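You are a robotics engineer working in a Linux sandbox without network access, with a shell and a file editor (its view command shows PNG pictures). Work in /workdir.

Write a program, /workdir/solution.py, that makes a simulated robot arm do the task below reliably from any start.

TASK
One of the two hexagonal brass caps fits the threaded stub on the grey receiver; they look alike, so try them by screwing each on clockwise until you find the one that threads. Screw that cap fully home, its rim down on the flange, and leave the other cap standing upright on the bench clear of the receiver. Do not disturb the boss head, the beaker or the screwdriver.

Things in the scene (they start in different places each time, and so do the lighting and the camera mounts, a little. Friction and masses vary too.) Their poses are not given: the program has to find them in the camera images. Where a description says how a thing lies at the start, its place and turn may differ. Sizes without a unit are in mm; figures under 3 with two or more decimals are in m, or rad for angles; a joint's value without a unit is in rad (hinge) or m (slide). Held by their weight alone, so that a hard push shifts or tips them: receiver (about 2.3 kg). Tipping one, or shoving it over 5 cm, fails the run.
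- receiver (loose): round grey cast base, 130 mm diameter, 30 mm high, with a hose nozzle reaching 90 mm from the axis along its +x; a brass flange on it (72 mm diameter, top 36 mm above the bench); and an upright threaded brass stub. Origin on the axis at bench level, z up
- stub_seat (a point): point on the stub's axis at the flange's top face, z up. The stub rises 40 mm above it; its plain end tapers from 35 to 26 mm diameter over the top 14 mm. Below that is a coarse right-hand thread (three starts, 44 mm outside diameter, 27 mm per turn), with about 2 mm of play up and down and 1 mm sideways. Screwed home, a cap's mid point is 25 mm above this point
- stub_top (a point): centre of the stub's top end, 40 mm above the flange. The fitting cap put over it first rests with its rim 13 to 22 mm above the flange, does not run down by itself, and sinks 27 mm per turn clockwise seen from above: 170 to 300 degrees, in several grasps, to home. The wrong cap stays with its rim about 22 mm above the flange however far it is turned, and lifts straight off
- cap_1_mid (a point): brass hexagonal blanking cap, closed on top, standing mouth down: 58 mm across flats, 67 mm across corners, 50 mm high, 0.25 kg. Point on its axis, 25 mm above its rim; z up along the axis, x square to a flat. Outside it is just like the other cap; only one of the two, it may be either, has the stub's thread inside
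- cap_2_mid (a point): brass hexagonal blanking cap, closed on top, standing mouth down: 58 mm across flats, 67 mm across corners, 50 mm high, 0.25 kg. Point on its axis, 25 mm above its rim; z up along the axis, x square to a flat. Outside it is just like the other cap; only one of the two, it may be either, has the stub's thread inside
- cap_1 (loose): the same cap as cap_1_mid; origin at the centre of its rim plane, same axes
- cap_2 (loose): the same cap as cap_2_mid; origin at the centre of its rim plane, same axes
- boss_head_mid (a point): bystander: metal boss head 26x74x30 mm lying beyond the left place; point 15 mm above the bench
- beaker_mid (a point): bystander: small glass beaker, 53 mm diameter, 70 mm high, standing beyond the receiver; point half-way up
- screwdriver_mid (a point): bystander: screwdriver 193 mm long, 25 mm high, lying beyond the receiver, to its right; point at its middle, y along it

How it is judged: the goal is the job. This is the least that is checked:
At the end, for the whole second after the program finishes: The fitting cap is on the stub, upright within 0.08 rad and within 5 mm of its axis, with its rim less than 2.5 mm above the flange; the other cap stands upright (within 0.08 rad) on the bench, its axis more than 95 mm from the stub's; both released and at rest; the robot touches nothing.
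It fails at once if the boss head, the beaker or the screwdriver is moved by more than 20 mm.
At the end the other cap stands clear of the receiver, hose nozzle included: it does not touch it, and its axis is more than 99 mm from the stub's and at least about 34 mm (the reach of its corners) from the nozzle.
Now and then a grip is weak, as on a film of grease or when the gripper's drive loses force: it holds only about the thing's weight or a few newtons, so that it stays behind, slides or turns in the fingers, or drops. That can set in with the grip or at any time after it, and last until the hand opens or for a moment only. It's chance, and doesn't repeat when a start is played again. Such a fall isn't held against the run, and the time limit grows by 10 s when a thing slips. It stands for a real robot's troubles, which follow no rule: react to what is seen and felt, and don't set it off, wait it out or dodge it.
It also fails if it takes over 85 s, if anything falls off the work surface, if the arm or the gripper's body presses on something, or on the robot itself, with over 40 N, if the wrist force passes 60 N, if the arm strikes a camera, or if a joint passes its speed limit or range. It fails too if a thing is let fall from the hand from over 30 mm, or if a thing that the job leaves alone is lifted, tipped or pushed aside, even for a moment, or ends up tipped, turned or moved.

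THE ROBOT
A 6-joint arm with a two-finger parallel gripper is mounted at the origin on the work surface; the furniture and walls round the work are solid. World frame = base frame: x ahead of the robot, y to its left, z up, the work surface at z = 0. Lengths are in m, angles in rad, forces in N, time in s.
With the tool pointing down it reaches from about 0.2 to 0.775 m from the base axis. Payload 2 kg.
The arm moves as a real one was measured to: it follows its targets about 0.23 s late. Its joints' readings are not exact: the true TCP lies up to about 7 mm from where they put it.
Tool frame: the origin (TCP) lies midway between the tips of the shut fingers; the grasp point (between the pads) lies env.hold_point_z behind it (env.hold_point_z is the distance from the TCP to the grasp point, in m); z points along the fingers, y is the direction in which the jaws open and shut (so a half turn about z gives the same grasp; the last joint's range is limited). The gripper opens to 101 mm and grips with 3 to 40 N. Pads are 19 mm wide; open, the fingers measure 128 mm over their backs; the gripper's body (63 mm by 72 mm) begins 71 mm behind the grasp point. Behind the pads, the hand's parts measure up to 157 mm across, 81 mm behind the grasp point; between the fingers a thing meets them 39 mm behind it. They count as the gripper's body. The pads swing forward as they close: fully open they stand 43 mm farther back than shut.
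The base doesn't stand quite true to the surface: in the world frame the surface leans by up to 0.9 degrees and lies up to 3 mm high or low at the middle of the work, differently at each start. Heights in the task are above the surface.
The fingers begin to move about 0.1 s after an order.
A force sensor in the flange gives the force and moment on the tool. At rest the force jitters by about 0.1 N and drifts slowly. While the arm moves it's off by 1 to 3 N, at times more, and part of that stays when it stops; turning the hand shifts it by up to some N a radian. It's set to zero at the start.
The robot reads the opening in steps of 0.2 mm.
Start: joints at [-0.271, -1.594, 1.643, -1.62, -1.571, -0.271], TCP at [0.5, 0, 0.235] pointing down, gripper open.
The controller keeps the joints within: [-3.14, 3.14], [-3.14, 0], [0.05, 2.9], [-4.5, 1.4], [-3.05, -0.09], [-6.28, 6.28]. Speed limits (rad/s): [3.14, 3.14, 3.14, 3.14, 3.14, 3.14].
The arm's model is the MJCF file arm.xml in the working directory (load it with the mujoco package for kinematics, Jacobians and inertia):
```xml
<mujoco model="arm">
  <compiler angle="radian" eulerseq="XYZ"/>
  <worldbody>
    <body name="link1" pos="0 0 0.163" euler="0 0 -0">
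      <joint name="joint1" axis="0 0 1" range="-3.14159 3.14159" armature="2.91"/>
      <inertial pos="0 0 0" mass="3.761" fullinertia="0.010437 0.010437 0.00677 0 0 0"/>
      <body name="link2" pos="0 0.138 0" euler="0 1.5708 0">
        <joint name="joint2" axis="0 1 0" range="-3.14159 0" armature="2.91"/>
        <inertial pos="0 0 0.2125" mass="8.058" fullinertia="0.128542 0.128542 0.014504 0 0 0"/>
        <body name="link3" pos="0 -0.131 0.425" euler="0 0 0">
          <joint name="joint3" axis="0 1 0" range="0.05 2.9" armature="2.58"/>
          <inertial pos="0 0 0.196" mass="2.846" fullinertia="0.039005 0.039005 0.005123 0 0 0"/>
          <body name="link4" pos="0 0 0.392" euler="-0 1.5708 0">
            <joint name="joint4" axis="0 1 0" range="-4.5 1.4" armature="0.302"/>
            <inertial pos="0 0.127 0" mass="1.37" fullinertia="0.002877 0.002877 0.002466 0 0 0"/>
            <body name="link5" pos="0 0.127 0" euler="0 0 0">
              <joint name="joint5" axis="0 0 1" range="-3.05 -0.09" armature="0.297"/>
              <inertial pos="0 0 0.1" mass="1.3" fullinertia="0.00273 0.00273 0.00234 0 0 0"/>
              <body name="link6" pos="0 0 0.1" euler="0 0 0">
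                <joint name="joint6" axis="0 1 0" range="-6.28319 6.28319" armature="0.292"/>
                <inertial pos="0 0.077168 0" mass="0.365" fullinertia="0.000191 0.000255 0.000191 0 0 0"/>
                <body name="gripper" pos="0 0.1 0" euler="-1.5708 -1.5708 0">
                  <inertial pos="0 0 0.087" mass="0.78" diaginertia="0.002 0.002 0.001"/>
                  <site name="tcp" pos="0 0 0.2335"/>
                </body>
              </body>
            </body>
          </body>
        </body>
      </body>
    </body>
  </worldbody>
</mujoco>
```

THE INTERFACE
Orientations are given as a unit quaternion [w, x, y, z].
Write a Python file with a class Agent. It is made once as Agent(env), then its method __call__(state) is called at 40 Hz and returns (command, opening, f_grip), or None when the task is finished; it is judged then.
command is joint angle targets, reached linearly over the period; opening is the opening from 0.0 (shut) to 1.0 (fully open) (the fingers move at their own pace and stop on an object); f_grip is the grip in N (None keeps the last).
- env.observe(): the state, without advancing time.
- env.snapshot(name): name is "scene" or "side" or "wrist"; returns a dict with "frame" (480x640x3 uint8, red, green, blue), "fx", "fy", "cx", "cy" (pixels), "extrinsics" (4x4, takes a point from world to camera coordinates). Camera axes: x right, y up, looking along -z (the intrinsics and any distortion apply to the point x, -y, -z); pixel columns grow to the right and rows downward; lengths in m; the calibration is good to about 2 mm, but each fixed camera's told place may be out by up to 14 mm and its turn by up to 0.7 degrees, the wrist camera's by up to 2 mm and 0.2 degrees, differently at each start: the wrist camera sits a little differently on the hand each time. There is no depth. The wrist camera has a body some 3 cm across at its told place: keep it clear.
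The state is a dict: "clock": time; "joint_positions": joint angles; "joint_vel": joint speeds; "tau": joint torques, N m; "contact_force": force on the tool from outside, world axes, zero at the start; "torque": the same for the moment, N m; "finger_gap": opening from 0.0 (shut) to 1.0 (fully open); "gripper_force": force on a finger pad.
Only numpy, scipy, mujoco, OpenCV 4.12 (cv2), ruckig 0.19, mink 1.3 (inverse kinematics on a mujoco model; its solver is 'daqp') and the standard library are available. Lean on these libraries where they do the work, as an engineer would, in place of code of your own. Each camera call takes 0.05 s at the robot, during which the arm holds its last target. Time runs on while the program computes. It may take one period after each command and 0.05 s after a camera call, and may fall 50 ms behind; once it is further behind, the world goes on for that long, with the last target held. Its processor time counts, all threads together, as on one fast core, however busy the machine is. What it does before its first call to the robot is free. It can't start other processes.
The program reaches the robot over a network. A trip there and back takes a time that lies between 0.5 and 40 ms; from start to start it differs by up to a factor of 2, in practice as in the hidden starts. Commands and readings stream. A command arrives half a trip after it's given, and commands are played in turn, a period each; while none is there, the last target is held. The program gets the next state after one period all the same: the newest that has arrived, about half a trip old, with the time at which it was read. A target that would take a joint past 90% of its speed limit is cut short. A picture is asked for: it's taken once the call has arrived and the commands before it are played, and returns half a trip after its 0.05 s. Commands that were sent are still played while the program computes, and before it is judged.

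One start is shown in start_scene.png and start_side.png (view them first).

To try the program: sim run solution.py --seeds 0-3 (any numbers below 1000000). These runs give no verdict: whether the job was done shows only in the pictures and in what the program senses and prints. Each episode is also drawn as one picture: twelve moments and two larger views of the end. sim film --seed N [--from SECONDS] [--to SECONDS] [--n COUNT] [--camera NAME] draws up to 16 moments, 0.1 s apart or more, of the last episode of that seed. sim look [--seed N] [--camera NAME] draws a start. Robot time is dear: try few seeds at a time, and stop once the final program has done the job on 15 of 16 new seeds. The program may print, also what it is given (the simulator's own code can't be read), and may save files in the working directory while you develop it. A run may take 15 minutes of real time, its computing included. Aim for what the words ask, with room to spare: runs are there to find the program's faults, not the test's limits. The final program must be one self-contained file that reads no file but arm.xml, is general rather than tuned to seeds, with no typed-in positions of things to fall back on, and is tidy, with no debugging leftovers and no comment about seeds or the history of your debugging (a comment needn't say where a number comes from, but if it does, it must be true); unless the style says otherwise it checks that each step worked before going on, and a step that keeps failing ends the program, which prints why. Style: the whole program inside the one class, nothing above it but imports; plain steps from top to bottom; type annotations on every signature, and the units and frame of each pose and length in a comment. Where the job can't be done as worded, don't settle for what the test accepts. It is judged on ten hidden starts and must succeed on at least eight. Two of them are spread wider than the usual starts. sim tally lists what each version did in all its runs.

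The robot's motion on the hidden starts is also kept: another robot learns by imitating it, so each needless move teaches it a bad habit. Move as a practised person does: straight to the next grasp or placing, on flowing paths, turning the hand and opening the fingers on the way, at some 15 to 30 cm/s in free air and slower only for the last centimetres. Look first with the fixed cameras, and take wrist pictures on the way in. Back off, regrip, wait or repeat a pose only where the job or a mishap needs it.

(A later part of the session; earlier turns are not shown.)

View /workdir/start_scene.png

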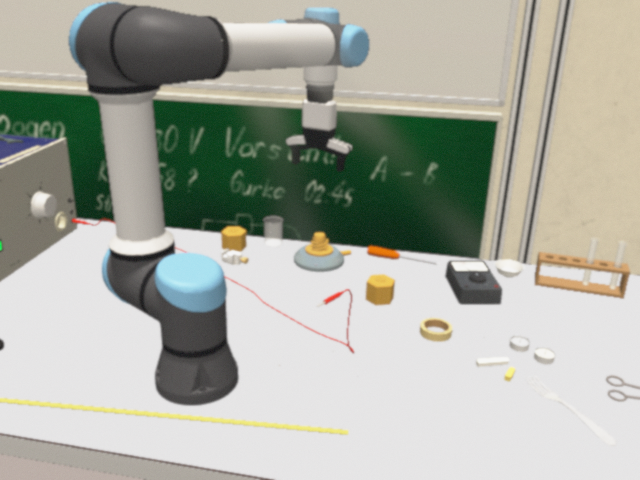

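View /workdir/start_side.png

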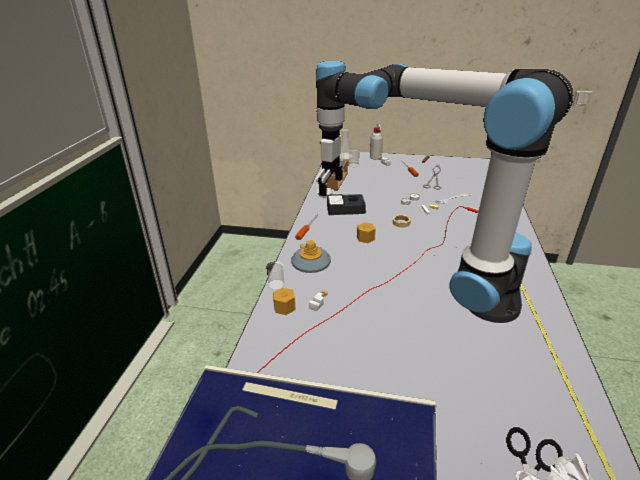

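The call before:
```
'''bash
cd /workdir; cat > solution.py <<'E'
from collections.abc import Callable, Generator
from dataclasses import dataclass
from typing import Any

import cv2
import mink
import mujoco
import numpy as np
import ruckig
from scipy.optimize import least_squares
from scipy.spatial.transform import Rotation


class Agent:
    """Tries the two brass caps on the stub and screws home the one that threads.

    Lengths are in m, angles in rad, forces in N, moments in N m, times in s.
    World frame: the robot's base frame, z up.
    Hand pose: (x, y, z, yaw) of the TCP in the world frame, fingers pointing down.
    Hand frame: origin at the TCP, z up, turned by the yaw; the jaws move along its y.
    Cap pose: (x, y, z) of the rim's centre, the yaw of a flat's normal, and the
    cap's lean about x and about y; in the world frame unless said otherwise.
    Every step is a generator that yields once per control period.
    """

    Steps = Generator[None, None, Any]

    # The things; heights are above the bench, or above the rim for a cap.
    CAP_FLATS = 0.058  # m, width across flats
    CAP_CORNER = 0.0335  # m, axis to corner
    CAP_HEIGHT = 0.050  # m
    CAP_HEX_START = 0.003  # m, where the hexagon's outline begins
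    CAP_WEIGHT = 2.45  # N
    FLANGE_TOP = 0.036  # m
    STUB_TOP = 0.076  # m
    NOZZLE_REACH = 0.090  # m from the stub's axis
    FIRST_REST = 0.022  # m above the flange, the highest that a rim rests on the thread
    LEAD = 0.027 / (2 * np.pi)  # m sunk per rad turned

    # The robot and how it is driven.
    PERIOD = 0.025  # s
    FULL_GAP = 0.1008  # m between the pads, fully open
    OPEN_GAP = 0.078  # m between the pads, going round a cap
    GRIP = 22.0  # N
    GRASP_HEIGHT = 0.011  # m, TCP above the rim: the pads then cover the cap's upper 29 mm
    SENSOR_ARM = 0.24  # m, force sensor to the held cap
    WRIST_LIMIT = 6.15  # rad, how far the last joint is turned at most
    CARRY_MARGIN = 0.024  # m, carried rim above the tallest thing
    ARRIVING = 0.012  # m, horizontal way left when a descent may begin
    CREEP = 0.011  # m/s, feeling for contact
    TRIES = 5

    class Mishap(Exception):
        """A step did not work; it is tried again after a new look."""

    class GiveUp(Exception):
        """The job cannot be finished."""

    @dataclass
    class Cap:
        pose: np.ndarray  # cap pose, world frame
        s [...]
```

View /workdir/dev/t.png

```text
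0 0.09 [ 0.5222 -0.0761  0.0011] -50 (array([ 0.4779, -0.3053,  0.0011,  0.    ]), 0.0, False) (array([0.4666, 0.2449, 0.0035, 0.2191]), -0.3, True)
      [[(32, 0), (29, 35), (23, 254)], [(32, 19), (28, 247), (30, 60)]]
1 0.08 [ 0.5473  0.0021 -0.0019] -12 (array([ 0.533 ,  0.2615, -0.0024,  0.3315]), -1.24, True) (array([ 0.3782, -0.2297, -0.0056,  0.902 ]), 0.38, False)
      [[(28, 13), (30, 16), (23, 240)], [(31, 12), (33, 10), (27, 276)]]
2 0.08 [ 0.5197 -0.0063  0.0002] 13 (array([ 0.4636,  0.2035, -0.0004, -0.0281]), -0.55, True) (array([ 0.5328, -0.2339,  0.0012,  0.8608]), 0.34, False)
      [[(31, 13), (31, 13), (25, 210)], [(32, 6), (33, 11), (28, 210)]]
3 0.08 [ 0.5633  0.005  -0.0002] -45 (array([ 0.4167, -0.1398, -0.0023,  0.0959]), -0.43, False) (array([ 0.442 ,  0.2618, -0.0012,  0.3417]), -0.18, True)
      [[(27, 260), (23, 17), (23, 46)], [(30, 22), (30, 31), (29, 230)]]
4 0.08 [0.4725 0.1018 0.0003] -47 (array([ 0.5268,  0.246 , -0.0016,  0.3177]), -0.21, True) (array([ 0.5248, -0.1617,  0.0014,  0.5716]), 0.05, True)
      [[(29, 14), (29, 15), (22, 126)], [(29, 3), (26, 157), (28, 13)]]
5 0.08 [ 0.4553 -0.0298 -0.0061] -50 (array([ 0.5249, -0.218 , -0.0041,  0.0715]), -0.45, True) (array([ 0.528 ,  0.2603, -0.0017,  0.2317]), -0.29, True)
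      [[(30, 19), (29, 16), (23, 214)], [(31, 2), (29, 11), (26, 199)]]
6 0.08 [ 0.4661 -0.0692  0.0038] -24 (array([ 0.5678, -0.1702,  0.0033, -0.0438]), -0.57, True) (array([0.4919, 0.1653, 0.0028, 0.5399]), 0.02, True)
      [[(31, 59), (28, 69), (24, 155)], [(30, 9), (33, 4), (27, 123)]]
7 0.08 [0.5474 0.0126 0.0016] -36 (array([0.5737, 0.1535, 0.0022, 0.8646]), 0.34, True) (array([ 0.5206, -0.1504,  0.0007,  0.8106]), 0.29, True)
      [[(30, 14), (27, 12), (22, 128)], [(31, 15), (26, 142), (23, 16)]]
8 0.08 [ 0.4348 -0.0945 -0.0001] -35 (array([ 0.4756, -0.2341,  0.0012,  0.4779]), -0.05, True) (array([ 0.4455,  0.1815, -0.0021,  0.737 ]), 0.21, True)
      [[(31, 28), (31, 16), (24, 151)], [(32, 22), (29, 30), (27, 110)]]
9 0.08 [ 0.5405  0.0182 -0.    ] -51 (array([ 0.5287,  0.1996, -0.002 , -0.4444]), 0.08, True) (array([ 0.3698, -0.2253,  0.0008,  0.9525]), 0.43, False)
      [[(29, 27), (32, 36), (23, 155)], [(28, 34), (30, 44), (25, 150)]]
10 0.08 [ 0.4732  0.0617 -0.0011] -35 (array([0.4508, 0.2115, 0.0009, 0.496 ]), -0.03, True) (array([ 0.472 , -0.2384,  0.    ,  0.1761]), -0.35, True)
      [[(34, 31), (34, 50), (25, 146)], [(29, 12), (32, 27), (27, 142)]]
11 0.08 [ 0.5107 -0.0776 -0.002 ] -48 (array([ 0.5467, -0.2303, -0.0003,  0.7197]), 0.2, False) (array([ 0.4802,  0.2038, -0.0065,  0.5073]), -0.02, True)
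      [[(29, 30), (30, 42), (24, 168)], [(31, 25), (33, 29), (27, 139)]]
12 0.08 [ 0.4779  0.121  -0.0034] -39 (array([ 0.5024,  0.3256, -0.0008,  0.1668]), -0.36, False) (array([ 0.4326, -0.2122,  0.0021,  1.0938]), -0.48, True)
      [[(29, 5), (27, 10), (23, 195)], [(32, 8), (28, 218), (32, 14)]]
13 0.08 [0.5626 0.0263 0.0013] -33 (array([0.4997, 0.1857, 0.0003, 0.2792]), -0.24, True) (array([ 0.4608, -0.1581,  0.0009,  0.3133]), -0.21, True)
      [[(33, 13), (31, 8), (27, 175)], [(32, 9), (29, 8), (27, 183)]]
14 0.08 [ 0.4372  0.057  -0.0059] 6 (array([ 0.5549, -0.1488,  0.0011,  0.5774]), 0.05, True) (array([ 0.5853,  0.3612, -0.0059,  0.    ]), 0.0, False)
      [[(32, 38), (33, 0), (25, 262)], [(33, 45), (32, 15), (28, 220)]]
15 0.09 [ 0.4475  0.0015 -0.0048] -48 (array([ 0.4557,  0.2968, -0.001 ,  0.0553]), 0.58, True) (array([ 0.4486, -0.2958, -0.0043,  0.545 ]), 0.02, False)
      [[(30, 26), (23, 295)], [(32, 12), (32, 31), (28, 288)]]
16 0.08 [0.5178 0.0242 0.0029] -2 (array([0.5205, 0.1848, 0.0019, 0.3984]), -0.13, True) (array([ 0.5658, -0.3102,  0.0029,  0.    ]), 0.0, False)
      [[(27, 58), (29, 8), (23, 142)], [(30, 27), (28, 194), (31, 0)]]
17 0.08 [ 0.5175 -0.0088  0.0015] -27 (array([0.48  , 0.1445, 0.002 , 0.3153]), -0.21, True) (array([ 0.4879, -0.2542,  0.0005,  0.0022]), -0.52, False)
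      [[(32, 21), (33, 30), (25, 138)], [(33, 12), (33, 20), (29, 186)]]
18 0.08 [ 0.5363 -0.0483  0.0018] -45 (array([0.5458, 0.1667, 0.0038, 0.0411]), 0.56, True) (array([ 0.443 , -0.2729,  0.0038,  0.5791]), 0.06, False)
      [[(31, 15), (29, 48), (25, 205)], [(33, 16), (33, 26), (27, 205)]]
19 0.08 [ 0.5137  0.015  -0.0013] -44 (array([ 0.4934, -0.1187, -0.0005,  0.2382]), 0.76, True) (array([ 0.5255,  0.1884, -0.0002,  0.8465]), -0.72, True)
      [[(31, 38), (30, 30), (25, 154)], [(32, 13), (31, 18), (28, 134)]]
20 0.08 [ 0.4882 -0.077  -0.0007] -15 (array([ 0.3953, -0.2377,  0.0026,  0.4173]), -0.11, False) (array([ 0.5189,  0.2905, -0.0026,  0.3131]), 0.84, False)
      [[(34, 30), (33, 34), (25, 236)], [(33, 14), (32, 25), (27, 179)]]
21 0.09 [ 0.5523 -0.0462  0.0029] -45 (array([ 0.4652, -0.2787,  0.0061,  0.5782]), 0.05, False) (array([ 0.546 ,  0.2633, -0.0022,  0.312 ]), -0.21, True)
      [[(31, 50), (32, 68), (24, 284)], [(30, 24), (31, 31), (27, 248)]]
22 0.08 [ 0.5049  0.0274 -0.0025] -23 (array([ 0.4574, -0.2123, -0.0008,  0.251 ]), -0.27, True) (array([ 0.5275,  0.3024, -0.0053,  0.5951]), 0.07, False)
      [[(29, 35), (32, 34), (22, 250)], [(28, 25), (27, 237), (28, 12)]]
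23 0.08 [ 0.5088 -0.052   0.0048] -42 (array([ 0.5992, -0.1879,  0.0076,  0.3719]), -0.15, False) (array([ 0.5168,  0.1526,  0.003 , -0.0481]), 0.48, True)
      [[(33, 27), (29, 38), (26, 167)], [(33, 5), (33, 10), (29, 151)]]
down False [ 0.0012  0.0004 -0.0098  1.5661  0.      0.0122] 0.009 0.99
grip False [ 0.0012  0.0012 -0.0096  1.5695  0.      0.0147] 0.012 0.79
lift False [ 0.0012  0.0012 -0.0095  1.5712  0.      0.0133] 0.013 0.76
carry True [ 0.0041  0.0013 -0.0028  1.5551  0.     -0.0637] 0.012 0.43
carry False [ 0.0012  0.0013 -0.0096  1.5692  0.      0.0154] 0.012 0.79
carry False [ 0.0012  0.0013 -0.0094  1.5691  0.      0.0196] 0.011 0.8
carry True [ 0.0099  0.0011 -0.0038  1.5721  0.     -0.2265] 0.013 0.37
spin True [ 0.0103  0.001  -0.0034  1.5751  0.     -0.2345] 0.011 0.36
back True [ 0.      0.     -0.011   1.5708  0.      0.    ] 0.013 0.25
back False [ 0.0017  0.0014 -0.0093  1.5643  0.      0.0077] 0.013 0.57
back True [ 0.0098  0.0011 -0.0039  1.5685  0.     -0.2115] 0.013 0.33
lower True [ 0.      0.     -0.011   1.5708  0.      0.    ] 0.016 0.22
hold True [0.0166 0.0034 0.0054 1.558  0.     0.0039] 0.017 0.34
stop True [ 0.014   0.0011  0.0001  1.5646  0.     -0.2265] 0.014 0.3
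open True [ 0.0108  0.0039 -0.0025  1.6077  0.     -0.1178] 0.013 0.3
open True [ 0.0019  0.0013 -0.0886  1.5879  0.     -0.017 ] 0.012 0.58
(array([0.521 , 0.0094, 0.0459, 0.053 , 0.    , 0.    ]), np.float32(0.2983208))
(array([0.518 , 0.0028, 0.043 , 0.67  , 0.    , 0.    ]), np.float32(0.27304265))
(array([0.5163, 0.0016, 0.0413, 0.5593, 0.    , 0.    ]), np.float32(0.2133524))
(array([0.5203, 0.0126, 0.047 , 1.0772, 0.    , 0.    ]), np.float32(0.20711087))
(array([0.5191, 0.0093, 0.0445, 1.1424, 0.    , 0.    ]), np.float32(0.2816555))
(array([0.5182, 0.0034, 0.0433, 0.6648, 0.    , 0.    ]), np.float32(0.1662742))
(array([0.5184, 0.0109, 0.0502, 0.1579, 0.    , 0.    ]), np.float32(0.4257545))
(array([0.5183, 0.0109, 0.0501, 0.1559, 0.    , 0.    ]), np.float32(0.41512504))
(array([0.5185, 0.0111, 0.0505, 1.2066, 0.    , 0.    ]), np.float32(0.43579307))
```

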